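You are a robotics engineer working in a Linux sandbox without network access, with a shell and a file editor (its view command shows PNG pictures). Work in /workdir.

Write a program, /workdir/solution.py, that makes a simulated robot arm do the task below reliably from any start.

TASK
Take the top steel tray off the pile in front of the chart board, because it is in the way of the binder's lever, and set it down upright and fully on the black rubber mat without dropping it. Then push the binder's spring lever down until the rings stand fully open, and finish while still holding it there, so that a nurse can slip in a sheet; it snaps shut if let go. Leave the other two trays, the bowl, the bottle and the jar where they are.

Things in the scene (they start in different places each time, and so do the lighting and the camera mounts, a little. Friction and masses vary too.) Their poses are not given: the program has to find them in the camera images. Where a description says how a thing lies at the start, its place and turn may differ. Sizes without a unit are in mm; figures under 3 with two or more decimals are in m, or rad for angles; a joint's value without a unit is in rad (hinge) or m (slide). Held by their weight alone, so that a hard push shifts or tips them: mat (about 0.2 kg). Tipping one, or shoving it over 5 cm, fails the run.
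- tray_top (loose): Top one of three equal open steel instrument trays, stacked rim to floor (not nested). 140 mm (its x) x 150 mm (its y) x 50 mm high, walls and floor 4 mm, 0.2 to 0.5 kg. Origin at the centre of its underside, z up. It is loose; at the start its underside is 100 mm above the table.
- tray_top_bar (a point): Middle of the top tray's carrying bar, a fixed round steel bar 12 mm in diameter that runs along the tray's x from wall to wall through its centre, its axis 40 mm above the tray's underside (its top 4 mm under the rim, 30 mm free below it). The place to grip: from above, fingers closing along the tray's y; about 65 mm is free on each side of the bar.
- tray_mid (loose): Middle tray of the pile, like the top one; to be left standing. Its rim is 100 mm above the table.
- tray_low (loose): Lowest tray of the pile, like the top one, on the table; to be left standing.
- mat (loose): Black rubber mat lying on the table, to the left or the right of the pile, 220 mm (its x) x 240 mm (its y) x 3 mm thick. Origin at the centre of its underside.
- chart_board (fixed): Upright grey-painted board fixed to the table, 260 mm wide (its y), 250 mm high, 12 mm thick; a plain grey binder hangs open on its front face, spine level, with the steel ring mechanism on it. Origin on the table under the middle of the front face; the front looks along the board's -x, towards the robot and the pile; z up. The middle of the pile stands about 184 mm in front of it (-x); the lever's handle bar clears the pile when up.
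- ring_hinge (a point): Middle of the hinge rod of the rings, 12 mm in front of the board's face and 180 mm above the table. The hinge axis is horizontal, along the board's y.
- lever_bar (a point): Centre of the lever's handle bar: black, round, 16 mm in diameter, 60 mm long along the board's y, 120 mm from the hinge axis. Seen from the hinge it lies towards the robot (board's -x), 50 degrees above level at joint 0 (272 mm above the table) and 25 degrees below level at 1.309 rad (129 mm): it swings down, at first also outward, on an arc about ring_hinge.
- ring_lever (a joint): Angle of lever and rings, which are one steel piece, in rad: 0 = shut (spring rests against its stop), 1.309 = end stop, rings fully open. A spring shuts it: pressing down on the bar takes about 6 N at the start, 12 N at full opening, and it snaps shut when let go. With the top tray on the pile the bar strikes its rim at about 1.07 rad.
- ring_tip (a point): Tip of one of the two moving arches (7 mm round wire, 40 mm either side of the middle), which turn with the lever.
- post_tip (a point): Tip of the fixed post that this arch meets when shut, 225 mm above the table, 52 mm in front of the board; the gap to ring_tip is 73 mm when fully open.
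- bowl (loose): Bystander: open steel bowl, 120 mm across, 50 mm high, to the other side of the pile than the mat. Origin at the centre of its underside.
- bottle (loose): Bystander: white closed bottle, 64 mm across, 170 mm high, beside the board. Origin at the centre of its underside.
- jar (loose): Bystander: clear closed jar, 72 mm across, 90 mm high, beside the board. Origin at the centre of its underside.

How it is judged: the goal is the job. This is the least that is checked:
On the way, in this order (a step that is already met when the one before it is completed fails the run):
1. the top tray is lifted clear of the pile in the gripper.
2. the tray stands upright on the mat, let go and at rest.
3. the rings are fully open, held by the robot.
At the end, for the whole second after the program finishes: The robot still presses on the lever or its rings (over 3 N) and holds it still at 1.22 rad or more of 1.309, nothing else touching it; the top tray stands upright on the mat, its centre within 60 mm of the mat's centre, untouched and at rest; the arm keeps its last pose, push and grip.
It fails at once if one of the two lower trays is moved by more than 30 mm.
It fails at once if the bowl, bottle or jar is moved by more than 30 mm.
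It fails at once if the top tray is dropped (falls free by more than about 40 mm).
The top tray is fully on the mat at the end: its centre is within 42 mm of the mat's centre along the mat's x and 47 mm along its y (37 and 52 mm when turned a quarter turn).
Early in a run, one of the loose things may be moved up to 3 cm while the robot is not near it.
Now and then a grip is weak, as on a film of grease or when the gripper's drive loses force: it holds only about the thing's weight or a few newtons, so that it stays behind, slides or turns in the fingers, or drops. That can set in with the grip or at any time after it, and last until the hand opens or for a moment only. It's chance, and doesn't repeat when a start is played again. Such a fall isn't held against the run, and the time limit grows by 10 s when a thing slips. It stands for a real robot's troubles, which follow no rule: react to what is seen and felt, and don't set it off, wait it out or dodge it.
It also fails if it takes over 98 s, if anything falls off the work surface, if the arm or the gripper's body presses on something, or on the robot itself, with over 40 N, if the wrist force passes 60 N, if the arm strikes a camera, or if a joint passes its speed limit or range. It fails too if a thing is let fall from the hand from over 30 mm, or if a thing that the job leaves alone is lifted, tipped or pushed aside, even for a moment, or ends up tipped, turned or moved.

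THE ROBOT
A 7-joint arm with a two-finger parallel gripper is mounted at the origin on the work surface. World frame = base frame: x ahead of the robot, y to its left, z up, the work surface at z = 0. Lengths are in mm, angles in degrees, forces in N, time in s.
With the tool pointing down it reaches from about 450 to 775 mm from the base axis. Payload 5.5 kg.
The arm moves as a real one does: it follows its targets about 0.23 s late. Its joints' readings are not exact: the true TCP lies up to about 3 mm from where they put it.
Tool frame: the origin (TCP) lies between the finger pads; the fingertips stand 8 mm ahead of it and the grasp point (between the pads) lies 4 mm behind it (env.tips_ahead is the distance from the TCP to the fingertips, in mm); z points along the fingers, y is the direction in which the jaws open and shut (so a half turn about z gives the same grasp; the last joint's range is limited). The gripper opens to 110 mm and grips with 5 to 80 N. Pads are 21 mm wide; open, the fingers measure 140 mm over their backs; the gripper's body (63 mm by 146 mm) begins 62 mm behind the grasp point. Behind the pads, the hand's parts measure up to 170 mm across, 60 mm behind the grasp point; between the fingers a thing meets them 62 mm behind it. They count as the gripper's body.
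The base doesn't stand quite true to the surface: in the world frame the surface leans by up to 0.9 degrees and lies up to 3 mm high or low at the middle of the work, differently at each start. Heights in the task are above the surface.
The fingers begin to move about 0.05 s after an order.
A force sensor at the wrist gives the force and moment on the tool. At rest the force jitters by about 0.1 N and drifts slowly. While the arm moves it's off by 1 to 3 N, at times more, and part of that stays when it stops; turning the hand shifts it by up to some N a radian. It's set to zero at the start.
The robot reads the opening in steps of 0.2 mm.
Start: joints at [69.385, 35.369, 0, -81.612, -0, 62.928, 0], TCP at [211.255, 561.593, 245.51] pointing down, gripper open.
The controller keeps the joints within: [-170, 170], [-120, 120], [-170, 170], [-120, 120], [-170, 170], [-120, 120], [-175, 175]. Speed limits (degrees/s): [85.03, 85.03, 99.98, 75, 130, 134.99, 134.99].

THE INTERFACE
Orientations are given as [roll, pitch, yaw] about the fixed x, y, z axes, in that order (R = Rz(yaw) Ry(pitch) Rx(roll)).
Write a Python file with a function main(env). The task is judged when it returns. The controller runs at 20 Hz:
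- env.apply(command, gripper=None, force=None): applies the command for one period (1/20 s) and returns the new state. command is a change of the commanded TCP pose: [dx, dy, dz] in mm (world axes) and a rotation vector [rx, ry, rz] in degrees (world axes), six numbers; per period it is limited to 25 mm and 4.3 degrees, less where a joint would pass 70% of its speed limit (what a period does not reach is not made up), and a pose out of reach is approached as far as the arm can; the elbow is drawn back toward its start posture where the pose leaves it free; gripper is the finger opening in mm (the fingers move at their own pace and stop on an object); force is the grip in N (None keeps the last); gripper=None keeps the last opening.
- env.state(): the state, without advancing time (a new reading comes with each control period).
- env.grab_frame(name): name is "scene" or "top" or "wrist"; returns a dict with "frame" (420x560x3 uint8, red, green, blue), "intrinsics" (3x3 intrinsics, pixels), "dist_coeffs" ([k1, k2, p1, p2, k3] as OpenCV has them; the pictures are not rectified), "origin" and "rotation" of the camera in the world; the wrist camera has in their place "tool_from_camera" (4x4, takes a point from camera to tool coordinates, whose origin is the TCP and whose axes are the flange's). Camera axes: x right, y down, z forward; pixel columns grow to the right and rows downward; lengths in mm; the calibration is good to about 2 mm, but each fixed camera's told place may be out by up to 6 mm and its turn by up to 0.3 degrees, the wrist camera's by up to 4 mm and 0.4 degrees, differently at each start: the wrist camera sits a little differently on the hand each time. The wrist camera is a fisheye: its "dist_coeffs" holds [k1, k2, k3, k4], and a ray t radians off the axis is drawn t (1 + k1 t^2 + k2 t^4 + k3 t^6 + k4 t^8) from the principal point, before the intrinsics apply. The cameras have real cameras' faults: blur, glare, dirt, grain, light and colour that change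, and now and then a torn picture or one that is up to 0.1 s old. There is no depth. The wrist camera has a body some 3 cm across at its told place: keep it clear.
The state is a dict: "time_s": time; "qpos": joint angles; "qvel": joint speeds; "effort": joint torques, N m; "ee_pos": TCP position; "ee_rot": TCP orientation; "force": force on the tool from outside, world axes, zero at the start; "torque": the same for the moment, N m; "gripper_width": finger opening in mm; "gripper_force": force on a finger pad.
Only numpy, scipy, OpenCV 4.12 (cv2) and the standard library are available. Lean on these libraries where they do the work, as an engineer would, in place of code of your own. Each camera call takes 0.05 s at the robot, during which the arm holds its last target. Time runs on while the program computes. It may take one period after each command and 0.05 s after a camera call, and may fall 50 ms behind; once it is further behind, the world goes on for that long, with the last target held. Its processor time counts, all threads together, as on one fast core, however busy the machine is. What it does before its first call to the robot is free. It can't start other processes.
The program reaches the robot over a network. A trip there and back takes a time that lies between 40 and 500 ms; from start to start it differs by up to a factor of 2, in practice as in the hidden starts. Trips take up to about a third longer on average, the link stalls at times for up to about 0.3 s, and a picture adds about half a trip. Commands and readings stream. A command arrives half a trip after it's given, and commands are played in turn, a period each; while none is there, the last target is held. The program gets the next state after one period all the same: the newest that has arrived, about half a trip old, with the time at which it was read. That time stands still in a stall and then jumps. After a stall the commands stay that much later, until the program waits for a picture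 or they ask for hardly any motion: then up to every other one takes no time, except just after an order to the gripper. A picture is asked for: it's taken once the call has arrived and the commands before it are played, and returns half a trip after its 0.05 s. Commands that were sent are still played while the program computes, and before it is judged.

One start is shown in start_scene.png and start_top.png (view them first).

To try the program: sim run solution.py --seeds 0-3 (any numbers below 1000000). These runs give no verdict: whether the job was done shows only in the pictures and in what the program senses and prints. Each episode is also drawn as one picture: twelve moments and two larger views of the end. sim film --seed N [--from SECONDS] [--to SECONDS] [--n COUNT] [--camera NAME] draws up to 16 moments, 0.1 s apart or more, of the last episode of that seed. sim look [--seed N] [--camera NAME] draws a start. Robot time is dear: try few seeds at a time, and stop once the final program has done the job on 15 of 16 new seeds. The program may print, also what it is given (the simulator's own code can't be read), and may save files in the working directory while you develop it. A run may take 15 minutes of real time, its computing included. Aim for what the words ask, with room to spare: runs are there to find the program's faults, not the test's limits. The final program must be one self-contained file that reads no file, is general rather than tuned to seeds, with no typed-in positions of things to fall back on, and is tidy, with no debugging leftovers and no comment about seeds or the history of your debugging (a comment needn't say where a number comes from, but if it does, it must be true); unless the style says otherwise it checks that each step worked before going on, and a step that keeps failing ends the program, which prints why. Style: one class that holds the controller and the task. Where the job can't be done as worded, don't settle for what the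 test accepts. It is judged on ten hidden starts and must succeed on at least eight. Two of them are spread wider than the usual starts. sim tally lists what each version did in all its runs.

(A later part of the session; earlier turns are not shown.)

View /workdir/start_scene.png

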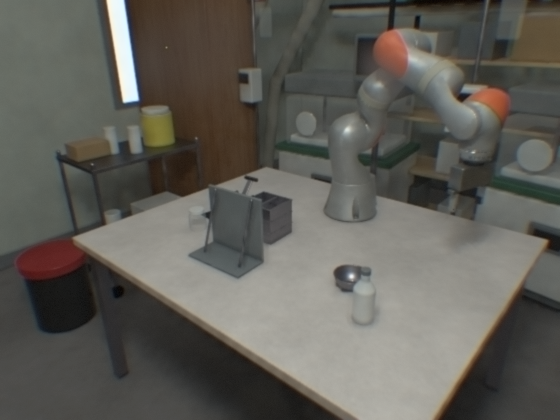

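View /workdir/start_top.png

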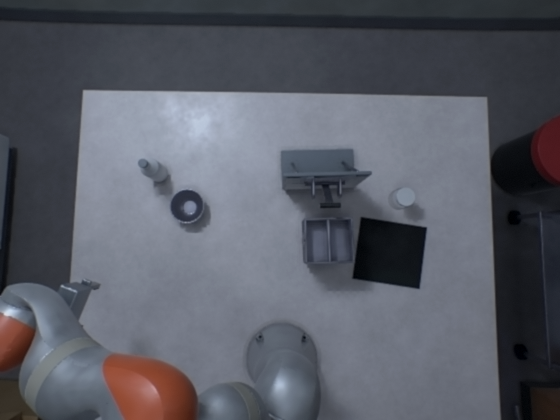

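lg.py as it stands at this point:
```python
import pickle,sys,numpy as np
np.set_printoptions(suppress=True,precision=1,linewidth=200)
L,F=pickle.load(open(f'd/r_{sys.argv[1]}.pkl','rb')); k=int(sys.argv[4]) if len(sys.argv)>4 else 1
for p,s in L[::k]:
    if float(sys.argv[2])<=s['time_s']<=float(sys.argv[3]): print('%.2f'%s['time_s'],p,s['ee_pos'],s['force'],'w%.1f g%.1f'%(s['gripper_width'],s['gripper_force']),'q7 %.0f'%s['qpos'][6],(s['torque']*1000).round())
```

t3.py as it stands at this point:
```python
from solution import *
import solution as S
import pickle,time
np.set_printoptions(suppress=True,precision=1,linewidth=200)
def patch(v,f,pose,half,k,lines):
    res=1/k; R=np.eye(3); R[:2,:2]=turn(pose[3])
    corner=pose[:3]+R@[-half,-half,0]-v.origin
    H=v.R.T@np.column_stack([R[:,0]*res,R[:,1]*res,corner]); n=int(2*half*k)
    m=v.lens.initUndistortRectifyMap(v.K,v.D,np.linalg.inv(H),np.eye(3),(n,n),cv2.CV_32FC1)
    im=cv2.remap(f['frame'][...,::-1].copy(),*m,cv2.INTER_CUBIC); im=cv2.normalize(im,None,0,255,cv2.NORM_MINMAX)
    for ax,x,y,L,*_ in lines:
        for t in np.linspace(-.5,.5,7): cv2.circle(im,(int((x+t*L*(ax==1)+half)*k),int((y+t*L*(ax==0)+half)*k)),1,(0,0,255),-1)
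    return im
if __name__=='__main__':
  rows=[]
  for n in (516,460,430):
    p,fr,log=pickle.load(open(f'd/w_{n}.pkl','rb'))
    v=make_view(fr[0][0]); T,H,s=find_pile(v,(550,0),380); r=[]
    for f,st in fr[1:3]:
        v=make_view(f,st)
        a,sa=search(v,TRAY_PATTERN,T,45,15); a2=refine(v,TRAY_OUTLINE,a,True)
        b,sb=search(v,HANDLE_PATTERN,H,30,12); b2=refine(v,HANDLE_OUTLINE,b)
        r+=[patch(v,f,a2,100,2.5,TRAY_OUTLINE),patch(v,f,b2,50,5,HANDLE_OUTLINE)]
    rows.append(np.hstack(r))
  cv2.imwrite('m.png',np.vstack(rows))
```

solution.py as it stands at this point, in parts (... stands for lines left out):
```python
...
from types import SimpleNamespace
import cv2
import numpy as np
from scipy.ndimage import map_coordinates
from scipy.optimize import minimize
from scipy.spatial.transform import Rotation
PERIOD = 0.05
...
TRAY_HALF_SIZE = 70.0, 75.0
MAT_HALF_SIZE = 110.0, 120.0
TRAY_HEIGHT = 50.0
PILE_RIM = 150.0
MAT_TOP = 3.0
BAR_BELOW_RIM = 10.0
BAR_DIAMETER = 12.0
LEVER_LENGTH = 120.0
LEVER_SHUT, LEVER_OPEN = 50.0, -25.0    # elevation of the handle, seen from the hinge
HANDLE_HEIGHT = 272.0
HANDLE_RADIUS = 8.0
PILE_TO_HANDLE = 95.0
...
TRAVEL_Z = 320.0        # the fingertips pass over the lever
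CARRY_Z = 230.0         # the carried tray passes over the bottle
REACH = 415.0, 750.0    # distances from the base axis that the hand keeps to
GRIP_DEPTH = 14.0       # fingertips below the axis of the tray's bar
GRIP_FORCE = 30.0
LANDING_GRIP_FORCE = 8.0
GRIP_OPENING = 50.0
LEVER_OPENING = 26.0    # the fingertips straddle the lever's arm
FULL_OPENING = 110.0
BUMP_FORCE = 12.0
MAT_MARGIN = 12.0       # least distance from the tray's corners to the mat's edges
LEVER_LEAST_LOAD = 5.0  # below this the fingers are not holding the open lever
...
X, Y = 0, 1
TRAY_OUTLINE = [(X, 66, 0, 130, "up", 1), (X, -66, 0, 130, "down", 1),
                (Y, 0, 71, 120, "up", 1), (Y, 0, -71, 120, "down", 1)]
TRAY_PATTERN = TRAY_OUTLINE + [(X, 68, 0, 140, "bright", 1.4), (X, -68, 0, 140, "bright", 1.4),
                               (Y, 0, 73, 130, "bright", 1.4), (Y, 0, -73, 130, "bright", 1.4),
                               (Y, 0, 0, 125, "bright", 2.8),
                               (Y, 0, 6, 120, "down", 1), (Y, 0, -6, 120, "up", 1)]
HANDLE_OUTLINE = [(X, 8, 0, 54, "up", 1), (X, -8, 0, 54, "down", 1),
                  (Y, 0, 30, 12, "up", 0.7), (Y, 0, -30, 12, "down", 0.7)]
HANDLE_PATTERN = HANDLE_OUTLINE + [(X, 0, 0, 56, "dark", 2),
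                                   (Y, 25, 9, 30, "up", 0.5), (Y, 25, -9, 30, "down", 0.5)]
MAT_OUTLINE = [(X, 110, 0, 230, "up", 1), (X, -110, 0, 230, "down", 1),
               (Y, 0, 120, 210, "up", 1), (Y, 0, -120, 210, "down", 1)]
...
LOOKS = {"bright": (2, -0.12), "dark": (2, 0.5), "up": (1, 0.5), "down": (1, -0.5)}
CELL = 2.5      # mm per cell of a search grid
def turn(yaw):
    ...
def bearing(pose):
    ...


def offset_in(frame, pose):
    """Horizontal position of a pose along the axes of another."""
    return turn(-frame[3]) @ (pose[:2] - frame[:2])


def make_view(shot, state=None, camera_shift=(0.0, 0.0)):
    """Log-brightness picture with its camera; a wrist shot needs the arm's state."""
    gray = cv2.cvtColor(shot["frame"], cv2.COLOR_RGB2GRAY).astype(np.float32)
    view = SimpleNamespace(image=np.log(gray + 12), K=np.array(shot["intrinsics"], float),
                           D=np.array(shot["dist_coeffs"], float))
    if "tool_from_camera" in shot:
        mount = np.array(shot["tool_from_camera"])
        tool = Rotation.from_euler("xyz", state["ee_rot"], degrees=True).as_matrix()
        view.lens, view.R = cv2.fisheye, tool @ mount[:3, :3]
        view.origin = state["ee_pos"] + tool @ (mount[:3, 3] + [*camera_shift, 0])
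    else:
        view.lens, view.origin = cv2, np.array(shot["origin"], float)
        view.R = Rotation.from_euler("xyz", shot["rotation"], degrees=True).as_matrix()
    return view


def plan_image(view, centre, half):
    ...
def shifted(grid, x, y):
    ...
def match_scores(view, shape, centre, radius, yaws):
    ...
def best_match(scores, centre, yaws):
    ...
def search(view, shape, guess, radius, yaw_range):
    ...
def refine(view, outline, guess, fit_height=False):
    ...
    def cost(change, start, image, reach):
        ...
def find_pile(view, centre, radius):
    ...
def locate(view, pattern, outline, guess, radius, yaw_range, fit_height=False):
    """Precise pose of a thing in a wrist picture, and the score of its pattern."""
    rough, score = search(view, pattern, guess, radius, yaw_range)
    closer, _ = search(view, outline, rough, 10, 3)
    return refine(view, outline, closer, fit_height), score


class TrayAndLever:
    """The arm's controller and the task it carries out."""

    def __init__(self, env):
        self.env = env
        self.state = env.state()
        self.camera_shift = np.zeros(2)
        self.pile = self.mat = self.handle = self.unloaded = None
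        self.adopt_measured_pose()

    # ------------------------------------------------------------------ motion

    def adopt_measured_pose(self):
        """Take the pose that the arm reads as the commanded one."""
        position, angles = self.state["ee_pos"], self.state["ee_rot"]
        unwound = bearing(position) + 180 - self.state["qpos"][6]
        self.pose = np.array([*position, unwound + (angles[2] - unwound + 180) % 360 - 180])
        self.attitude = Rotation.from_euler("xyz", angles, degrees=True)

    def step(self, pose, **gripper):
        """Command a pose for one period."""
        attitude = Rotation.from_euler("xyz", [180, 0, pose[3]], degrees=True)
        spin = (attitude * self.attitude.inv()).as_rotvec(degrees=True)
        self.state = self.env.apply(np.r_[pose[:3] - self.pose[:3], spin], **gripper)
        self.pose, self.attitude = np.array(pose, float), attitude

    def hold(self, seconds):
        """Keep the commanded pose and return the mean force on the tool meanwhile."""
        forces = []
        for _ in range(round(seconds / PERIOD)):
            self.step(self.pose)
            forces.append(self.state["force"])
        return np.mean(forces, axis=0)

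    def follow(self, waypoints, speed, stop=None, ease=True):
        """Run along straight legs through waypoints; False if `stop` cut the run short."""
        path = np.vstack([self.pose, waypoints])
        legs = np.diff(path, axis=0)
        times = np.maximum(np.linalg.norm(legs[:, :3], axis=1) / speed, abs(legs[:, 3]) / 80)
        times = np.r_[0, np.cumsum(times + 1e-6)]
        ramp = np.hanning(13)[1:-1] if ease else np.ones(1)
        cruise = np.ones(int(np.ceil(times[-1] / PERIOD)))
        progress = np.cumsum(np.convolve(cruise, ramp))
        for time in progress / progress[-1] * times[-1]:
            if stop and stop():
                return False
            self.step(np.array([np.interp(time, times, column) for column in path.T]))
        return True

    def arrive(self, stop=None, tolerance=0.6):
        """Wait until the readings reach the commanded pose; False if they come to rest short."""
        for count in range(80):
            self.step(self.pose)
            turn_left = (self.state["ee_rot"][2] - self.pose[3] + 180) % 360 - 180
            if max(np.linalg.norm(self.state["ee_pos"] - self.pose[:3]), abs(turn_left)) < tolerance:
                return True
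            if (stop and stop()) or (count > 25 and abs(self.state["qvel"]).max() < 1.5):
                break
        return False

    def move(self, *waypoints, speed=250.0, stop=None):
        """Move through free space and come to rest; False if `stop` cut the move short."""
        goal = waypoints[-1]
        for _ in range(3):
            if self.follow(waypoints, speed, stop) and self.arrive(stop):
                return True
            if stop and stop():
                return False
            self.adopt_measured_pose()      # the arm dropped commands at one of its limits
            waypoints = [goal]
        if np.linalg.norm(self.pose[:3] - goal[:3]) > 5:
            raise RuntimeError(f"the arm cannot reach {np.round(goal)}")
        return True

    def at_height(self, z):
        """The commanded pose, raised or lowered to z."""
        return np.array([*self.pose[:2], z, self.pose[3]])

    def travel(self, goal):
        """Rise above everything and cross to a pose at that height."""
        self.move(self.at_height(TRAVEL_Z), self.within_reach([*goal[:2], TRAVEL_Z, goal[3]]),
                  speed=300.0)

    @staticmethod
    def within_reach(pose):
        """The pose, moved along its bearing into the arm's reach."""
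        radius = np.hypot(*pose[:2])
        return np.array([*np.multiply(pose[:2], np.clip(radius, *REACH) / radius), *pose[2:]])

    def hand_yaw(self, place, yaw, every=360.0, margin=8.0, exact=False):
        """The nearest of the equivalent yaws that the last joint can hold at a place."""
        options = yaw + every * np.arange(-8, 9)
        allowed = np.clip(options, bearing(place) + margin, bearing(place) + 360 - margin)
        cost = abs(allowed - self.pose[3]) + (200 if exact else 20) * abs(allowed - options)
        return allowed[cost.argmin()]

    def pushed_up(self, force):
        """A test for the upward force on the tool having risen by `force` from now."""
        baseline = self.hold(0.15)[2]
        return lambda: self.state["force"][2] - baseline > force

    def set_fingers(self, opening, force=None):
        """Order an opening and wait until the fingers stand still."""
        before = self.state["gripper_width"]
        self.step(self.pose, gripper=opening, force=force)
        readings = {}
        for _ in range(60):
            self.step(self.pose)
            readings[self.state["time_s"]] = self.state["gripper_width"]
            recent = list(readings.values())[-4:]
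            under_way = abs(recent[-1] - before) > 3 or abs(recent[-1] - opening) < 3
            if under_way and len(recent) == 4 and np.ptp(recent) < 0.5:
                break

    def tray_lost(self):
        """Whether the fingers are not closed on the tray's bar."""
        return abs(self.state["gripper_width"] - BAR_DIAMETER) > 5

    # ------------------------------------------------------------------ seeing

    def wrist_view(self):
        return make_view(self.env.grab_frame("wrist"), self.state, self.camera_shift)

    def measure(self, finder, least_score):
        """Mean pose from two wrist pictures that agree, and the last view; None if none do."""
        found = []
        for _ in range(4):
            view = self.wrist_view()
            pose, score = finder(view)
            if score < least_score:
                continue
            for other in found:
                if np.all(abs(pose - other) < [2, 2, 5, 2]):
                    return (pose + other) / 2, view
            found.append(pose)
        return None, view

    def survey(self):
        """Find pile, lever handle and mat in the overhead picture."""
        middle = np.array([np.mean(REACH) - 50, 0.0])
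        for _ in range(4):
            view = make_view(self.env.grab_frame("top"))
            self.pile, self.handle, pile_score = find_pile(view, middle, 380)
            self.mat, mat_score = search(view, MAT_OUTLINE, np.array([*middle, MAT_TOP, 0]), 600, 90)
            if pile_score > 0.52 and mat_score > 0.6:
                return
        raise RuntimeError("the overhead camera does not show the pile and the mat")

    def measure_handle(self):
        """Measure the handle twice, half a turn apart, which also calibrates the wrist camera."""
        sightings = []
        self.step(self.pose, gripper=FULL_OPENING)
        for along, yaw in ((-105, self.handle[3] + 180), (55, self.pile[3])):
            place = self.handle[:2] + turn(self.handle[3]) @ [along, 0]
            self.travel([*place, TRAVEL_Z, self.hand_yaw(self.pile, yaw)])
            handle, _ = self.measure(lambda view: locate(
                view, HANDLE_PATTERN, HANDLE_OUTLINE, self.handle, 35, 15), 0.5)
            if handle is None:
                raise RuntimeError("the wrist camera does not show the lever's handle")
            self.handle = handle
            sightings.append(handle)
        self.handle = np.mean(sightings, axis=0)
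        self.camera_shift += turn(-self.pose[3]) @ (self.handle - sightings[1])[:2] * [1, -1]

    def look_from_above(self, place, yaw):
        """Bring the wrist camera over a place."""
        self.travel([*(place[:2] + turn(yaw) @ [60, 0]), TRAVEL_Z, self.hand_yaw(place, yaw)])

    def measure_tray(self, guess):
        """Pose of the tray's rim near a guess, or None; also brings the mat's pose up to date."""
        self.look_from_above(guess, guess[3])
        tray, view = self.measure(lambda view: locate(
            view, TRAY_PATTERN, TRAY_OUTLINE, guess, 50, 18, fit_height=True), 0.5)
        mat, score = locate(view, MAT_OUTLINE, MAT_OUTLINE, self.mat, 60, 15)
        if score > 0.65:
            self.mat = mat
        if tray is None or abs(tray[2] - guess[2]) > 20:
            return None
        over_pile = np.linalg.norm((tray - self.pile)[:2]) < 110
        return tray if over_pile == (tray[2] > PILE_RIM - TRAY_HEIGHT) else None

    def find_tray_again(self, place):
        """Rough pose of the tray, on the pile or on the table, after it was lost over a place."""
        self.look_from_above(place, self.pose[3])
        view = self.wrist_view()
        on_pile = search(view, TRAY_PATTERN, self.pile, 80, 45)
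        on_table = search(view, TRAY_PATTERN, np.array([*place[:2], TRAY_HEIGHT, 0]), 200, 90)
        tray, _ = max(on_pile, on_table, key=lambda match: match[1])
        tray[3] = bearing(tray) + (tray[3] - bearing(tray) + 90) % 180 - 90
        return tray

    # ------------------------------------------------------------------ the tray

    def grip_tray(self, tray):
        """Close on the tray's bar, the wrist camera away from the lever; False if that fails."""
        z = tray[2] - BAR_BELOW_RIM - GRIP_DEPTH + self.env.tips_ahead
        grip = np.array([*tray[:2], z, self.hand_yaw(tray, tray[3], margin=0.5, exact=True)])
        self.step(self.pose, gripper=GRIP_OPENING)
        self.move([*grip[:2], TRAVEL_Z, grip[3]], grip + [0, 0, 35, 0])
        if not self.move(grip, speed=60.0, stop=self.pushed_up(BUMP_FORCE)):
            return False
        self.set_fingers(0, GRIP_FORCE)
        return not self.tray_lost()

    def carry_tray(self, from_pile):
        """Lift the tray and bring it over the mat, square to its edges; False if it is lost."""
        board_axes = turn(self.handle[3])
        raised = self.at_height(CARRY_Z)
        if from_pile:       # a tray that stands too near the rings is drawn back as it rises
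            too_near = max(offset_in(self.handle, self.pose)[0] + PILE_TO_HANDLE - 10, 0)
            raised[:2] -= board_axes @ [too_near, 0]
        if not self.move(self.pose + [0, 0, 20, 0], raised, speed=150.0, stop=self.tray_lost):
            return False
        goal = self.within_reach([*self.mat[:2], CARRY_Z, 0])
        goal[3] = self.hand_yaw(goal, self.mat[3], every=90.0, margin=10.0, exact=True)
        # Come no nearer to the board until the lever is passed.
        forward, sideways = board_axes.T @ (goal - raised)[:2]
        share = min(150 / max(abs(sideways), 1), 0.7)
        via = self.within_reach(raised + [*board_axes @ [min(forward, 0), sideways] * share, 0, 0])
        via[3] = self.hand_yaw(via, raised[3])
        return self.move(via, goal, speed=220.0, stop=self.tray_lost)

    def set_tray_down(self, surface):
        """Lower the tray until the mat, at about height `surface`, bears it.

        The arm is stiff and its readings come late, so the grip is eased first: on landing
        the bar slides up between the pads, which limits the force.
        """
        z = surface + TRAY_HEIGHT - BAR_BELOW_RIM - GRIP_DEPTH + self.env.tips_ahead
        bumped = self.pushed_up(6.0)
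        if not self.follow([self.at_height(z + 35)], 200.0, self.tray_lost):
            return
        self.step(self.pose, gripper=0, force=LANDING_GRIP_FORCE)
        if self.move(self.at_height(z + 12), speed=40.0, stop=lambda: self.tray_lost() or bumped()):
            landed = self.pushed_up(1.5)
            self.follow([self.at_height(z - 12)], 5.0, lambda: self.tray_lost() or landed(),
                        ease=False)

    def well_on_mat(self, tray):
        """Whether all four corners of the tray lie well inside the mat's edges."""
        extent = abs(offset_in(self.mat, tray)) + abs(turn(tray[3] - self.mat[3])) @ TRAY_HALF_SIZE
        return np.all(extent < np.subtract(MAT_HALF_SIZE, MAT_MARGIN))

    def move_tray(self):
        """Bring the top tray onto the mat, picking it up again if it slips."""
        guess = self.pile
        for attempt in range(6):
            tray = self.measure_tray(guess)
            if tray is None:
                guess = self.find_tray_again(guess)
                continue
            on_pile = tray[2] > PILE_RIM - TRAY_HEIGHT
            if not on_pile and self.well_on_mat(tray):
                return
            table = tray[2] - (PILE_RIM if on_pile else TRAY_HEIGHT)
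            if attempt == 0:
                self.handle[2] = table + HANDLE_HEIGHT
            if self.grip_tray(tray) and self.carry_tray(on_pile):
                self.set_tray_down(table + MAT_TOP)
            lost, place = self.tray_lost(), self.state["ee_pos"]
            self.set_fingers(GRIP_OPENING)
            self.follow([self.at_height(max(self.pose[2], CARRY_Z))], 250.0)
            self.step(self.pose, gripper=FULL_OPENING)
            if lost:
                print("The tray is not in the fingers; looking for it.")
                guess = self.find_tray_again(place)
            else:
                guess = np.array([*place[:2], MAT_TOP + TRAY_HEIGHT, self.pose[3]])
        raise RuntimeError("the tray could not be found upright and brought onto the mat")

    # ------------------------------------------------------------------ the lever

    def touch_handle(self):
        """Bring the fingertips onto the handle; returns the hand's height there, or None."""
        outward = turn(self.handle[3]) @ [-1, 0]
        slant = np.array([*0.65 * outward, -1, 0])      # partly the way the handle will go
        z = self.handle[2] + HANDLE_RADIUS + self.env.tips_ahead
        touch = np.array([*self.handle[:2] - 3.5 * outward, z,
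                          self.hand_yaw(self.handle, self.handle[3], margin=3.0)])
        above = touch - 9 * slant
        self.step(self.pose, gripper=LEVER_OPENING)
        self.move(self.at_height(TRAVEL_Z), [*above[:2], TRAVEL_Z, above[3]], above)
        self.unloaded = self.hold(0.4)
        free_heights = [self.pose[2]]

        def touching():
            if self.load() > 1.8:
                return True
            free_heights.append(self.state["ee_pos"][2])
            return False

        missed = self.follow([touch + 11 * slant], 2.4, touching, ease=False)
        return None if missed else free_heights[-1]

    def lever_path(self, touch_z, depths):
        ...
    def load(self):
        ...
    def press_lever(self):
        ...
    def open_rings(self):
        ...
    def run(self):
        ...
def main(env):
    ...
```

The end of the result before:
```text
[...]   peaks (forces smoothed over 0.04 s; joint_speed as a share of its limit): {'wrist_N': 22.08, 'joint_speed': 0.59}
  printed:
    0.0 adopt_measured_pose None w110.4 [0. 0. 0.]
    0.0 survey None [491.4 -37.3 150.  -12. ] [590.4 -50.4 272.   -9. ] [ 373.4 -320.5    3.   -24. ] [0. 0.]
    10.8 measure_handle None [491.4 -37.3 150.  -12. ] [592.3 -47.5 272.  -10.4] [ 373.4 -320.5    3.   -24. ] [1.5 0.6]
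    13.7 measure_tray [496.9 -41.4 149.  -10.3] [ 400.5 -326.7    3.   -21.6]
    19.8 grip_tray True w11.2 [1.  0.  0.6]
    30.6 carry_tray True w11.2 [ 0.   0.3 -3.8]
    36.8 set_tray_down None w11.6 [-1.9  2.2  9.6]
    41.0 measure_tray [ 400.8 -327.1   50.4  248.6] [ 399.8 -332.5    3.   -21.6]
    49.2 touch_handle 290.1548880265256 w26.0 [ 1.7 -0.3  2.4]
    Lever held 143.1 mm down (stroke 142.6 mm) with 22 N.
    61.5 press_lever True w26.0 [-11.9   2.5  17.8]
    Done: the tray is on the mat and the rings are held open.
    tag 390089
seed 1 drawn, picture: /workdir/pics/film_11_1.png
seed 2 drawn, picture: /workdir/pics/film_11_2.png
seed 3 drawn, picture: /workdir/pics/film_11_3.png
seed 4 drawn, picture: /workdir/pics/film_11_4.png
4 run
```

```bash
cd /workdir; python3 lg.py 390089 19.5 31 8; echo; python3 lg.py 385201 17.9 20 1; echo;  python3 lg.py 385201 39.5 42 3; echo; python3 lg.py 393783 27.5 31.5 5
cat > t4.py <<'E'
from t3 import *
L,F=pickle.load(open('d/r_385201.pkl','rb'))
r=[]
for f,st in F[-2:]:
    v=make_view(f,st,(-2.1,1.6)); a,s=locate(v,TRAY_PATTERN,TRAY_OUTLINE,np.array([529,-293,53,285.]),50,18,True); m,sm=locate(v,MAT_OUTLINE,MAT_OUTLINE,np.array([529,-293,3,15.]),50,18,True);print(a,s,m)
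    r.append(patch(v,f,a,150,2.5,TRAY_OUTLINE))
cv2.imwrite('m.png',np.hstack(r))
E
python3 t4.py
```

View /workdir/m.png

```text
19.90 [496.9 -41.4 133.5 349.7] [497.  -41.4 133. ] [0.9 0.5 0.6] w11.2 g30.0 q7 -166 [ 88. -31.  29.]
20.27 [496.9 -41.4 170.3 349.7] [497.1 -41.4 133. ] [1.2 0.7 0.5] w11.2 g30.0 q7 -166 [115. -45.  21.]
20.69 [496.9 -41.4 223.5 349.7] [496.9 -41.4 145.3] [ 0.9 -0.3 -4.6] w11.2 g30.0 q7 -166 [ 12. -35.   3.]
21.07 [496.9 -41.4 230.  349.7] [497.3 -41.6 194.2] [ 1.3  0.4 -3.4] w11.2 g30.0 q7 -167 [  5. -31.   7.]
21.49 [496.9 -41.4 230.  349.7] [497.1 -41.4 227.3] [ 0.6  0.5 -3.2] w11.2 g30.0 q7 -168 [  4. -34.   5.]
21.89 [496.7 -42.1 230.  347.9] [496.9 -41.4 229.8] [ 1.   0.1 -3.8] w11.2 g30.0 q7 -168 [ 11. -31.   1.]
22.27 [493.2 -52.5 230.  321.8] [496.9 -41.4 229.9] [ 1.1  0.2 -4. ] w11.2 g30.0 q7 -168 [ 17. -40.  10.]
22.69 [488.9 -65.3 230.  289.8] [495.3 -46.3 229.8] [ 1.4 -0.4 -4.1] w11.2 g30.0 q7 -158 [ 16. -39.  13.]
23.10 [484.6 -78.  230.  257.9] [491.1 -58.5 229.7] [ 0.1  0.1 -4.1] w11.2 g30.0 q7 -132 [  1. -24.   0.]
23.50 [480.2 -90.7 230.  226. ] [486.8 -71.2 229.7] [ 0.2 -0.1 -3.9] w11.2 g30.0 q7 -104 [ 7. -9. -7.]
23.90 [ 475.9 -103.5  230.   194. ] [482.5 -84.  229.8] [ 0.9 -0.1 -4. ] w11.2 g30.0 q7 -77 [13. -5. -2.]
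24.28 [ 471.6 -116.2  230.   162.1] [478.4 -96.2 229.8] [-0.5  0.4 -3.4] w11.2 g30.0 q7 -50 [ 15. -12.   6.]
24.67 [ 467.3 -128.9  230.   130.2] [ 474.3 -108.4  229.8] [-0.1  1.9 -4.8] w11.2 g30.0 q7 -23 [30. -8. 12.]
25.07 [ 463.  -141.7  230.    98.2] [ 470.  -121.1  229.8] [ 1.1  0.3 -4.6] w11.2 g30.0 q7 6 [ 24. -28.  11.]
25.50 [ 458.7 -154.4  230.    66.3] [ 465.4 -134.9  229.8] [-0.3  0.4 -3.8] w11.2 g30.0 q7 37 [ 26. -28.  22.]
25.90 [ 454.4 -167.1  230.    34.4] [ 461.1 -147.6  229.8] [ 1.4  0.6 -3.1] w11.2 g30.0 q7 66 [ 19. -40.  14.]
26.30 [ 450.1 -179.9  230.     2.5] [ 456.8 -160.3  229.9] [ 0.7  0.6 -4.1] w11.2 g30.0 q7 94 [ 12. -45.  13.]
26.69 [ 444.8 -195.5  230.     8.9] [ 452.6 -172.8  229.9] [ 2.6 -0.  -3.6] w11.2 g30.0 q7 122 [  0. -38.   4.]
27.10 [ 438.9 -213.   230.    40.8] [ 447.9 -186.6  229.8] [ 0.6  0.4 -3.8] w11.2 g30.0 q7 142 [  6. -44. -25.]
27.48 [ 433.  -230.5  230.    72.8] [ 442.2 -202.9  229.5] [ 1.4 -0.3 -4.5] w11.2 g30.0 q7 120 [  1. -39.  -0.]
27.88 [ 427.1 -247.9  230.   104.7] [ 436.5 -220.   229.6] [ 0.4  0.7 -2.6] w11.2 g30.0 q7 91 [ 11. -41.  13.]
28.29 [ 421.2 -265.4  230.   136.6] [ 430.4 -238.2  229.7] [ 0.9  0.  -3.7] w11.2 g30.0 q7 60 [ 22. -34.   7.]
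28.69 [ 415.3 -282.9  230.   168.6] [ 424.5 -255.7  229.8] [-0.1  0.2 -2.9] w11.2 g30.0 q7 29 [ 26. -37.  11.]
29.09 [ 409.4 -300.4  230.   200.5] [ 418.6 -273.2  229.8] [ 0.3  1.2 -3.2] w11.2 g30.0 q7 -3 [ 26. -21.   6.]
29.47 [ 403.5 -317.9  230.   232.4] [ 413.1 -289.6  229.8] [ 0.6  0.6 -3.4] w11.2 g30.0 q7 -32 [ 24. -17.   7.]
29.89 [ 400.5 -326.6  230.   248.3] [ 406.8 -308.1  229.8] [ 0.5  0.2 -2.9] w11.2 g30.0 q7 -66 [ 19. -20.  -4.]
30.28 [ 400.5 -326.7  230.   248.4] [ 401.8 -323.   229.8] [-0.4  0.3 -3.8] w11.2 g30.0 q7 -93 [-22. -10.   9.]
30.68 [ 400.5 -326.7  230.   248.4] [ 400.6 -326.5  229.9] [ 0.   0.3 -3.8] w11.2 g30.0 q7 -100 [ 10. -16.   4.]

17.93 [497.1  88.3 132.9 350.5] [497.1  88.3 132.9] [-0.2  0.3  0.1] w50.0 g0.0 q7 -159 [-2. -6. -5.]
17.99 [497.1  88.3 132.9 350.5] [497.1  88.4 132.9] [-0.3  0.3  0.1] w50.0 g0.0 q7 -159 [-3. -8. -4.]
18.03 [497.1  88.3 132.9 350.5] [497.1  88.3 132.9] [-0.2  0.3  0. ] w50.0 g0.0 q7 -159 [-4. -9. -3.]
18.09 [497.1  88.3 132.9 350.5] [497.1  88.4 132.9] [-0.1  0.3 -0. ] w50.0 g0.0 q7 -159 [  1. -13.  -6.]
18.14 [497.1  88.3 132.9 350.5] [497.1  88.3 132.9] [-0.2  0.4  0.1] w43.2 g0.0 q7 -159 [  3.  -8. -10.]
18.18 [497.1  88.3 132.9 350.5] [497.1  88.3 132.9] [-0.2  0.4 -0. ] w30.0 g0.0 q7 -159 [ -3. -17. -13.]
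18.23 [497.1  88.3 132.9 350.5] [497.1  88.3 132.9] [-0.9 -2.6 -0.7] w14.8 g0.1 q7 -159 [-162.   39.  -17.]
18.29 [497.1  88.3 132.9 350.5] [497.1  88.3 132.9] [ 0.1  0.7 -0.4] w11.2 g30.0 q7 -159 [ 85. -56. -13.]
18.33 [497.1  88.3 132.9 350.5] [497.1  88.4 132.9] [ 0.   0.7 -0.5] w11.2 g30.0 q7 -159 [ 37. -41. -10.]
18.37 [497.1  88.3 132.9 350.5] [497.1  88.3 132.9] [ 0.1  0.6 -0.3] w11.2 g30.0 q7 -159 [ 36. -38.  -7.]
18.44 [497.1  88.3 132.9 350.5] [497.1  88.3 132.9] [-0.1  0.6  0.1] w11.4 g22.7 q7 -159 [ 28. -14.  36.]
18.48 [497.1  88.3 132.9 350.5] [497.1  88.4 132.9] [-0.   0.7 -0.2] w11.6 g13.4 q7 -159 [ 36. -31.  25.]
18.54 [497.1  88.3 133.3 350.5] [497.1  88.4 132.9] [-0.1  0.6 -0.2] w11.6 g12.1 q7 -159 [ 42. -29.  28.]
18.58 [497.1  88.3 134.4 350.5] [497.1  88.4 132.9] [-0.1  0.6 -0.1] w11.6 g12.0 q7 -159 [ 42. -25.  28.]
18.63 [497.1  88.3 136.3 350.5] [497.1  88.3 132.9] [ 0.1  0.7 -0.3] w11.6 g12.0 q7 -159 [ 40. -26.  26.]
18.69 [497.1  88.3 139.4 350.5] [497.1  88.4 132.8] [-0.   0.6 -0.2] w11.6 g12.0 q7 -159 [ 37. -26.  33.]
18.73 [497.1  88.3 143.8 350.5] [497.1  88.3 132.9] [ 0.   0.7 -0.2] w11.6 g12.0 q7 -159 [ 40. -31.  29.]
18.79 [497.1  88.3 149.3 350.5] [497.1  88.4 132.9] [-0.1  0.7 -0.1] w11.6 g12.0 q7 -159 [ 32. -40.  27.]
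18.83 [497.1  88.3 155.8 350.5] [497.1  88.4 132.9] [ 0.   0.6 -0.2] w11.6 g12.0 q7 -159 [ 35. -32.  32.]
18.87 [497.1  88.3 162.8 350.5] [497.1  88.4 132.9] [ 0.   0.7 -0.2] w11.6 g12.0 q7 -159 [ 28. -35.  34.]
18.94 [497.1  88.3 170.2 350.5] [497.1  88.3 132.9] [ 0.1  0.7 -0.6] w11.6 g12.0 q7 -159 [ 37. -40.  34.]
18.97 [497.1  88.3 177.7 350.5] [497.1  88.4 132.9] [ 0.2  0.8 -1. ] w11.6 g12.0 q7 -159 [ 37. -58.  25.]
18.97 [497.1  88.3 185.2 350.5] [497.1  88.4 132.9] [ 0.2  0.8 -1. ] w11.6 g12.0 q7 -159 [ 37. -58.  25.]
18.97 [497.1  88.3 192.6 350.5] [497.1  88.4 132.9] [ 0.2  0.8 -1. ] w11.6 g12.0 q7 -159 [ 37. -58.  25.]
19.13 [497.1  88.3 200.  350.5] [497.   88.3 133.9] [ 0.1  0.7 -1.8] w11.6 g12.0 q7 -159 [ 99. -35.  24.]
19.17 [497.1  88.3 207.1 350.5] [497.   88.4 134.7] [-0.3  1.  -1.8] w11.6 g12.0 q7 -159 [ 90. -25.  21.]
19.24 [497.1  88.3 213.6 350.5] [497.   88.4 137.6] [-0.4  0.2 -2.2] w11.6 g12.0 q7 -159 [ 88. -23.  21.]
19.28 [497.1  88.3 219.1 350.5] [497.   88.4 140. ] [-0.   0.5 -2.5] w11.6 g12.0 q7 -159 [ 87. -25.  17.]
19.34 [497.1  88.3 223.4 350.5] [497.1  88.4 144.2] [-0.4  0.5 -1.4] w11.6 g12.0 q7 -159 [ 58. -13.  22.]
19.39 [497.1  88.3 226.6 350.5] [497.1  88.4 147.8] [-0.3  0.9  1.1] w11.2 g11.9 q7 -159 [65. -3. 13.]
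19.44 [497.1  88.3 228.5 350.5] [497.3  88.4 152. ] [1.1 0.7 5.1] w6.5 g3.4 q7 -159 [  -1. -116.    3.]
19.49 [497.1  88.3 228.5 350.5] [497.2  88.4 156.8] [-0.2 -0.  -1.4] w2.2 g0.0 q7 -159 [ 0.  6. -7.]
19.54 [497.1  88.3 228.5 350.5] [497.2  88.3 162.3] [-0.   0.6 -0.9] w0.9 g0.0 q7 -160 [ -0. -12.  -3.]
19.59 [497.1  88.3 228.5 350.5] [497.2  88.3 168.4] [-0.3  0.  -1.1] w0.4 g0.0 q7 -160 [-5. -9. -8.]
19.62 [497.1  88.3 228.5 350.5] [497.3  88.3 172.8] [ 0.2 -0.3 -1. ] w0.4 g0.0 q7 -160 [-3. -8. -9.]
19.69 [497.1  88.3 228.5 350.5] [497.4  88.4 181.8] [-0.5 -0.2 -0.6] w0.4 g0.0 q7 -160 [ -2. -10.  -0.]
19.74 [497.1  88.3 228.5 350.5] [497.4  88.4 188.7] [-0.7  0.7 -0.1] w0.4 g0.0 q7 -160 [-2. -3. -0.]
19.79 [497.1  88.3 228.6 350.5] [497.4  88.4 195.6] [-0.5  0.4  0.5] w0.4 g0.0 q7 -160 [ 1. -6. -2.]
19.84 [497.1  88.3 228.7 350.5] [497.4  88.4 202.1] [-0.5 -0.5  0.5] w0.4 g0.0 q7 -160 [  7. -12.  -4.]
19.89 [497.1  88.3 228.9 350.5] [497.4  88.4 208.1] [-1.3  0.8  0.5] w0.4 g0.0 q7 -160 [  3. -14.  -5.]
19.94 [497.1  88.3 229.1 350.5] [497.4  88.4 213.4] [-0.1  0.6  0.3] w0.4 g0.0 q7 -160 [ -7. -13.  -2.]
19.98 [497.1  88.3 229.4 350.5] [497.4  88.3 217.1] [-0.2 -0.1  0.8] w5.2 g0.0 q7 -160 [ 1. -9. -5.]

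39.63 [ 529.5 -293.3   41.2  284.9] [ 529.4 -293.3   44.5] [ 0.1  0.  -4.5] w11.6 g8.0 q7 -135 [-16. -21.   6.]
39.78 [ 529.5 -293.3   40.5  284.9] [ 529.4 -293.2   43.7] [ 0.1  0.1 -4.4] w11.6 g8.0 q7 -135 [-10. -22.   2.]
39.94 [ 529.5 -293.3   39.7  284.9] [ 529.4 -293.3   43. ] [-0.3  0.3 -4.3] w11.6 g8.0 q7 -135 [-14. -21.  -3.]
40.08 [ 529.5 -293.3   39.   284.9] [ 529.5 -293.3   42.3] [-0.3  0.1 -4.4] w11.6 g8.0 q7 -135 [-16. -25.   2.]
40.24 [ 529.5 -293.3   38.2  284.9] [ 529.4 -293.3   41.5] [-0.1  0.1 -4.4] w11.6 g8.0 q7 -135 [-13. -26.   4.]
40.36 [ 529.5 -293.3   37.5  284.9] [ 529.4 -293.3   40.9] [ 0.   0.1 -4.5] w11.6 g8.0 q7 -135 [-15. -25.  -6.]
40.53 [ 529.5 -293.3   36.8  284.9] [ 529.5 -293.3   40.1] [-0.1 -0.  -4.3] w11.6 g8.0 q7 -135 [-17. -27.  -1.]
40.66 [ 529.5 -293.3   36.   284.9] [ 529.4 -293.3   39.4] [ 0.1 -0.3 -3.6] w11.6 g8.0 q7 -135 [-94. -38.  -5.]
40.83 [ 529.5 -293.3   35.3  284.9] [ 529.5 -293.4   38.6] [ 0.3 -1.2 -2.2] w11.6 g8.0 q7 -135 [-183.  -60.   -1.]
40.98 [ 529.5 -293.3   35.3  284.9] [ 529.5 -293.4   38.1] [-2.7  0.5  9.8] w11.6 g8.0 q7 -135 [105. 549.  -4.]
41.14 [ 529.5 -293.3   35.3  284.9] [ 529.6 -293.5   37.6] [-5.   1.  17.4] w11.6 g8.0 q7 -135 [141. 995. -17.]
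41.28 [ 529.5 -293.3   35.3  284.9] [ 529.6 -293.6   36.9] [-5.   0.2 17.3] w11.6 g8.0 q7 -135 [  5. 983. -15.]
41.44 [ 529.5 -293.3   35.3  284.9] [ 529.6 -293.4   35.8] [-0.1  0.  -0.2] w31.6 g0.0 q7 -135 [  4.  -8. -10.]
41.58 [ 529.5 -293.3   35.3  284.9] [ 529.6 -293.3   35.4] [ 0.1  0.1 -0.1] w49.1 g0.0 q7 -134 [ -0. -18.  -4.]
41.73 [ 529.5 -293.3   35.3  284.9] [ 529.6 -293.4   35.3] [0.  0.3 0.1] w50.0 g0.0 q7 -134 [-3. -9. -0.]
41.89 [ 529.5 -293.3   36.   284.9] [ 529.6 -293.3   35.3] [-0.1  0.1 -0.1] w50.0 g0.0 q7 -134 [-8. -8. -0.]

27.55 [ 555.3 -335.    75.2  -10.2] [ 555.3 -334.9   38.6] [ 0.3  1.1 -0.2] w50.0 g0.0 q7 159 [ 13. -19.  18.]
27.80 [ 555.3 -335.   134.2  -10.2] [ 555.2 -334.9   49.1] [-0.7  0.7 -1.5] w50.0 g0.0 q7 159 [  3. -17.  26.]
28.04 [ 555.3 -335.   193.3  -10.2] [ 555.6 -335.1   88.7] [ 0.6  1.6 -0.7] w50.0 g0.0 q7 159 [  1. -12.  25.]
28.28 [ 555.3 -335.   227.6  -10.2] [ 556.  -335.3  143.4] [0.3 0.1 0.1] w50.0 g0.0 q7 159 [  3. -16.  26.]
28.55 [ 555.3 -335.   230.2  -10.2] [ 556.  -335.3  200.6] [0.6 0.5 1.8] w50.0 g0.0 q7 159 [  5. -18.  22.]
28.80 [ 555.3 -335.   251.9  -10.2] [ 555.6 -335.1  225. ] [0.4 1.8 0.9] w67.0 g0.0 q7 159 [  3. -20.  22.]
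29.05 [ 555.3 -335.   319.8  -10.2] [ 555.3 -335.   233.5] [ 0.7  1.7 -1.7] w109.5 g0.0 q7 159 [ 14. -16.  25.]
29.30 [ 607.4 -344.3  320.   -10.2] [ 555.7 -335.2  270.1] [-0.4  1.1 -1.8] w110.0 g0.0 q7 159 [  8. -14.  18.]
29.54 [ 614.2 -345.5  320.   -10.2] [ 573.2 -338.7  310.8] [-0.3  1.5  0.6] w110.0 g0.0 q7 160 [17. 12. 24.]
29.80 [ 614.2 -345.5  320.   -10.2] [ 601.5 -343.5  319. ] [ 0.7  1.2 -0.2] w110.0 g0.0 q7 160 [ -3. -71.  17.]
30.05 [ 614.2 -345.5  320.   -10.2] [ 607.9 -344.5  319.9] [0.1 1.4 0.2] w110.0 g0.0 q7 161 [  1. -28.  19.]
30.29 [ 614.2 -345.5  320.   -10.2] [ 608.7 -344.6  320. ] [0.1 1.3 0.2] w110.0 g0.0 q7 161 [ 8. -8. 14.]
30.55 [ 614.2 -345.5  320.   -10.2] [ 608.8 -344.6  320. ] [0.  1.6 0.1] w110.0 g0.0 q7 161 [ 12. -15.  23.]
30.80 [ 614.2 -345.5  320.   -10.2] [ 608.9 -344.6  320. ] [0.  1.5 0.1] w110.0 g0.0 q7 161 [ 12. -16.  21.]
31.05 [ 610.2 -344.9  320.   -10.2] [ 608.9 -344.6  320. ] [-0.   1.6 -0.1] w110.0 g0.0 q7 161 [ 12. -12.  15.]
31.30 [ 614.  -345.5  320.   -10.2] [ 609.  -344.6  320. ] [-0.   1.5  0.1] w110.0 g0.0 q7 161 [14. -5. 26.]
[ 529.7 -287.8   41.6  284.6] 0.6576058864593506 [ 534.4 -301.6   -8.9   14.9]
[ 529.2 -287.7   39.8  284.6] 0.6589740514755249 [ 534.3 -301.6   -8.9   14.9]
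```

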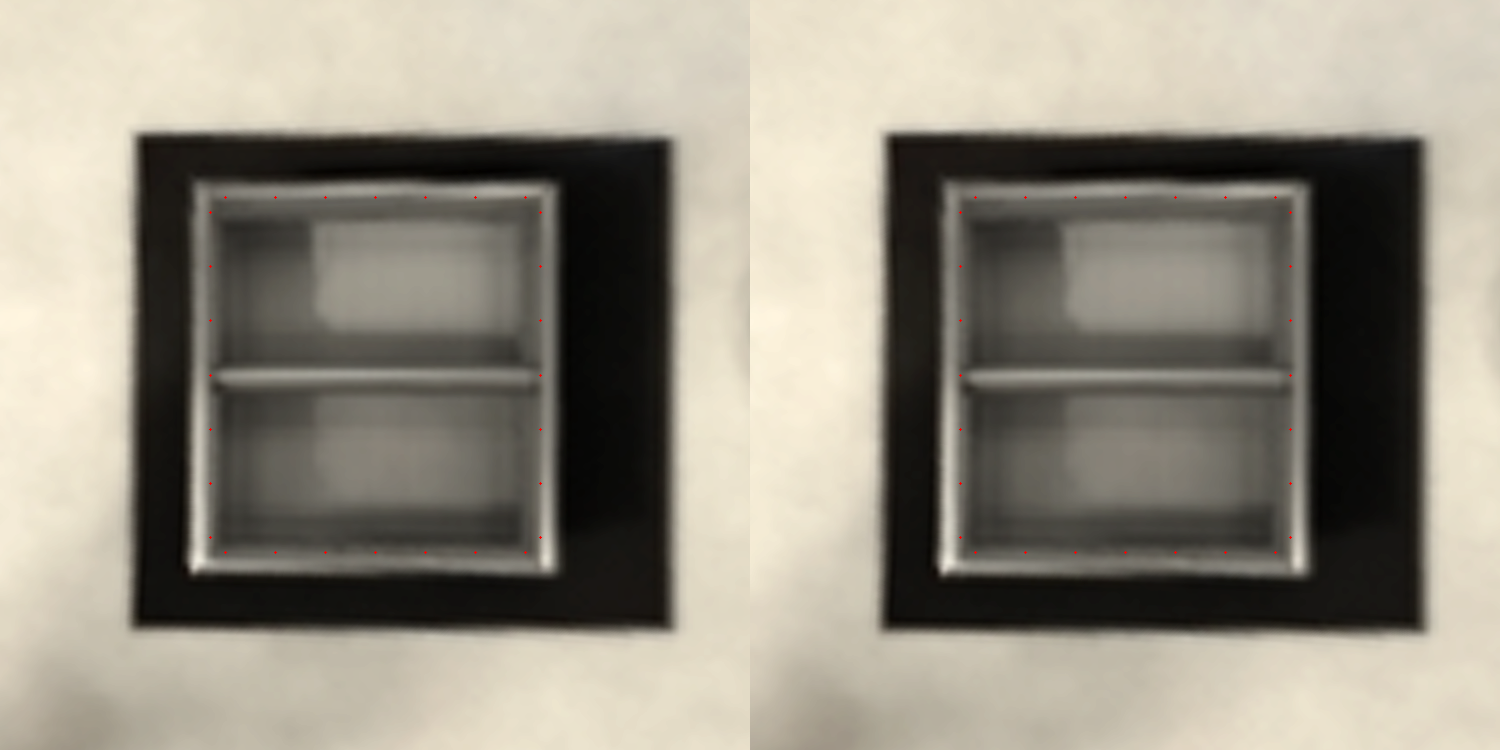

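```bash
cd /workdir; python3 - <<'E'
s=open('solution.py').read()
def rep(a,b):
    global s
    assert a in s,a
    s=s.replace(a,b)
a=s.index('    def carry_tray'); b=s.index('    def set_tray_down')
s=s[:a]+'''    def lift_tray(self, from_pile):
        """Raise the tray to carrying height; False if it is lost."""
        raised = self.at_height(CARRY_Z)
        if from_pile:       # a tray that stands too near the rings is drawn back as it rises
            too_near = max(offset_in(self.handle, self.pose)[0] + PILE_TO_HANDLE - 10, 0)
            raised[:2] -= turn(self.handle[3]) @ [too_near, 0]
        return self.move(self.pose + [0, 0, 20, 0], raised, speed=150.0, stop=self.tray_lost)

    def carry_tray(self):
        """Bring the tray over the mat, square to its edges; False if it is lost."""
        goal = self.within_reach([*self.mat[:2], CARRY_Z, 0])
        goal[3] = self.hand_yaw(goal, self.mat[3], every=90.0, margin=10.0, exact=True)
        # Come no nearer to the board until the lever is passed.
        board_axes = turn(self.handle[3])
        forward, sideways = board_axes.T @ (goal - self.pose)[:2]
        share = min(150 / max(abs(sideways), 1), 0.7)
        via = self.within_reach(self.pose + [*board_axes @ [min(forward, 0), sideways] * share, 0, 0])
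        via[3] = np.clip(self.pose[3] + np.clip(goal[3] - self.pose[3], -20, 20),
                         bearing(via) + 5, bearing(via) + 355)
        return self.move(via, goal, speed=220.0, stop=self.tray_lost)

'''+s[b:]
rep('''        if not self.follow([self.at_height(z + 35)], 200.0, self.tray_lost):
            return
''','''        if not self.follow([self.at_height(z + 26)], 200.0, self.tray_lost):
            return
        self.hold(0.3)
''')
rep("Lower the tray until the mat, at about height `surface`, bears it.","Lower the tray until the surface below, at about the given height, bears it.")
a=s.index('    def move_tray'); b=s.index('    # ------------------------------------------------------------------ the lever')
s=s[:a]+'''    def pick_and_place(self, tray):
        """One try at bringing the tray onto the mat; returns where it should then be."""
        surface = self.table + MAT_TOP
        if self.grip_tray(tray) and self.lift_tray(on_pile(tray)):
            if self.state["gripper_force"] < 0.7 * GRIP_FORCE:
                print("The grip has weakened; putting the tray back.")
                surface = tray[2] - TRAY_HEIGHT
                self.set_tray_down(surface)
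            elif self.carry_tray():
                self.set_tray_down(surface)
        lost, place = self.tray_lost(), self.state["ee_pos"]
        self.set_fingers(GRIP_OPENING)
        self.follow([self.at_height(max(self.pose[2], CARRY_Z))], 250.0)
        self.step(self.pose, gripper=FULL_OPENING)
        if lost:
            print("The tray is not in the fingers; looking for it.")
            return self.find_tray_again(place)
        return np.array([*place[:2], surface + TRAY_HEIGHT, self.pose[3]])

    def move_tray(self):
        """Bring the top tray onto the mat, picking it up again if it slips or lands badly."""
        guess = self.pile
        for _ in range(6):
            tray = self.measure_tray(guess)
            if tray is None:
                guess = self.find_tray_again(guess)
            elif not on_pile(tray) and self.well_on_mat(tray):
                return
            else:
                guess = self.pick_and_place(tray)
        raise RuntimeError("the tray could not be found upright and brought onto the mat")

'''+s[b:]
rep('''        if tray is None or abs(tray[2] - guess[2]) > 20:
            return None
        over_pile = np.linalg.norm((tray - self.pile)[:2]) < 110
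        return tray if over_pile == (tray[2] > PILE_RIM - TRAY_HEIGHT) else None
''','''        if tray is None or abs(tray[2] - guess[2]) > 25:
            return None
        if on_pile(tray) != (np.linalg.norm((tray - self.pile)[:2]) < 110):
            return None     # the middle tray, mistaken for the top one
        if guess is self.pile:
            self.table = tray[2] - PILE_RIM
        if not on_pile(tray):       # too far below the camera to take its height from its size
            tray[2] = self.table + TRAY_HEIGHT + MAT_TOP / 2
        return facing_out(tray)
''')
rep('''        tray, _ = max(on_pile, on_table, key=lambda match: match[1])
        tray[3] = bearing(tray) + (tray[3] - bearing(tray) + 90) % 180 - 90
        return tray
''','''        return facing_out(max(high, low, key=lambda match: match[1])[0])
''')
rep("on_pile = search(view","high = search(view"); rep("on_table = search(view","low = search(view")
rep('''def make_view(''','''def on_pile(tray):
    """Whether a tray's rim is at the height of the pile's top rather than near the table."""
    return tray[2] > PILE_RIM - TRAY_HEIGHT


def facing_out(tray):
    """The tray's pose with its x axis pointing away from the robot; it looks alike both ways."""
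    return np.array([*tray[:3], bearing(tray) + (tray[3] - bearing(tray) + 90) % 180 - 90])


def make_view(''')
rep("z = self.handle[2] + HANDLE_RADIUS","z = self.table + HANDLE_HEIGHT + HANDLE_RADIUS")
rep('''        self.pile = self.mat = self.handle = self.unloaded = None
''','''        self.pile = self.mat = self.handle = None
        self.table = 0.0        # height of the table at the pile
        self.unloaded = None    # force reading just before the lever is touched
''')
open('solution.py','w').write(s)
E
sed -i 's/ carry_tray / lift_tray carry_tray /' tail.py
cat > inj.py <<'E'

# ---- test of the recovery: the first try sets the tray on the table part-way and reports it lost
_c=TrayAndLever.carry_tray; _f=[0]; _pp=TrayAndLever.pick_and_place
def _carry(s):
    if _f[0]: return _c(s)
    m=s.mat.copy(); d=(m-s.pile)[:2]; n=np.linalg.norm(d); s.mat[:2]=s.pile[:2]+d/n*205; s.mat[3]=s.pile[3]+25
    r=_c(s); s.mat=m; return r
def _pick(s,t):
    g=_pp(s,t)
    if not _f[0]:
        _f[0]=1; return s.find_tray_again(np.array([*(g[:2]*.7+s.pile[:2]*.3),230]))
    return g
TrayAndLever.carry_tray=_carry; TrayAndLever.pick_and_place=_pick
E
cat solution.py inj.py tail.py > dev.py; sim run dev.py --seeds 8; sim run dev.py --seeds 21
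```

```text
seed 8: ran (86.62 s, 2.0 s of it while the program computed)
  peaks (forces smoothed over 0.04 s; joint_speed as a share of its limit): {'wrist_N': 20.99, 'joint_speed': 0.58}
  printed:
    0.0 adopt_measured_pose None w110.4 [0. 0. 0.]
    0.0 survey None [522.1 164.5 150.   -6. ] [617. 157. 272.  -9.] [ 470.  -307.7    3.    -6. ] [0. 0.]
    10.1 measure_handle None [522.1 164.5 150.   -6. ] [614.7 165.4 272.   -6.9] [ 470.  -307.7    3.    -6. ] [-0.  -0.2]
    15.2 adopt_measured_pose None w110.0 [ 1.8  0.8 -0.1]
    16.1 measure_tray [525.1 171.1 148.7  -6.9] [ 484.9 -293.6    3.    -4.3]
    22.1 grip_tray True w11.2 [ 1.5  0.6 -0.2]
    24.0 lift_tray True w11.2 [ 1.4  0.5 -3.1]
    26.5 carry_tray True w11.2 [ 0.9  0.1 -3.2]
    33.8 set_tray_down None w11.6 [-1.8 -0.  12.5]
    37.8 find_tray_again [506.9 -40.2  50.  -72. ] w110.0 [ 0.6 -0.1 -0.1]
    40.1 measure_tray [507.7 -38.7  50.2 -71.3] [ 488.5 -300.     3.    -4.2]
    46.7 grip_tray True w11.2 [ 0.8 -0.  -1. ]
    49.3 lift_tray True w11.2 [ 0.8 -0.  -3.1]
    51.8 carry_tray True w11.2 [ 0.4 -0.2 -3.4]
    57.9 set_tray_down None w11.6 [-2.2  1.3  8. ]
    61.9 measure_tray [ 490.4 -299.6   50.2  -94.5] [ 490.7 -304.2    3.    -4.2]
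    72.3 touch_handle 286.5687060983209 w26.0 [2.2 0.4 1.9]
    Lever held 143.2 mm down (stroke 142.6 mm) with 21 N.
    84.9 press_lever True w26.0 [-10.6   1.3  16.8]
    Done: the tray is on the mat and the rings are held open.
    tag 416146
seed 8 drawn, picture: /workdir/pics/film_12_8.png
1 run
seed 21: ran (78.33 s, 1.73 s of it while the program computed)
  peaks (forces smoothed over 0.04 s; joint_speed as a share of its limit): {'wrist_N': 20.23, 'joint_speed': 0.59}
  printed:
    0.0 adopt_measured_pose None w110.4 [0. 0. 0.]
    0.0 survey None [583.6  71.7 150.  -42. ] [643.8   4.1 272.  -42. ] [ 356.4 -230.4    3.     9. ] [0. 0.]
    9.9 measure_handle None [583.6  71.7 150.  -42. ] [642.3  -1.  272.  -39.5] [ 356.4 -230.4    3.     9. ] [1.9 0.9]
    12.4 measure_tray [578.8  69.1 149.1 -40.9] [ 369.5 -253.8    3.    10.2]
    18.1 grip_tray True w11.2 [-0.1  0.3 -0.5]
    19.9 lift_tray True w11.2 [ 0.  -0.1 -3.5]
    22.3 carry_tray True w11.2 [-0.1 -0.2 -3.9]
    27.1 set_tray_down None w11.6 [ 0.   0.8 -1.8]
    30.9 find_tray_again [473.5 -95.8  50.   72. ] w110.0 [ 0.1 -0.2  0.2]
    35.0 measure_tray [471.8 -96.3  50.6  73.5] [ 369.9 -257.3    3.    11.1]
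    41.0 grip_tray True w11.2 [-1.1  0.1  1.2]
    43.6 lift_tray True w11.2 [-0.5 -0.4 -3.7]
    45.7 carry_tray True w11.2 [-0.5 -0.6 -3.9]
    50.1 set_tray_down None w11.6 [-0.2  0.3 -1.9]
    53.9 measure_tray [ 370.7 -257.    50.6  -78.8] [ 371.  -258.3    3.    10.1]
    64.1 touch_handle 287.81308330675006 w26.0 [ 0.3 -0.8  2.2]
    Lever held 143.2 mm down (stroke 142.6 mm) with 20 N.
    76.7 press_lever True w26.0 [-10.7   5.8  16.1]
    Done: the tray is on the mat and the rings are held open.
    tag 426733
seed 21 drawn, picture: /workdir/pics/film_13_21.png
1 run
```

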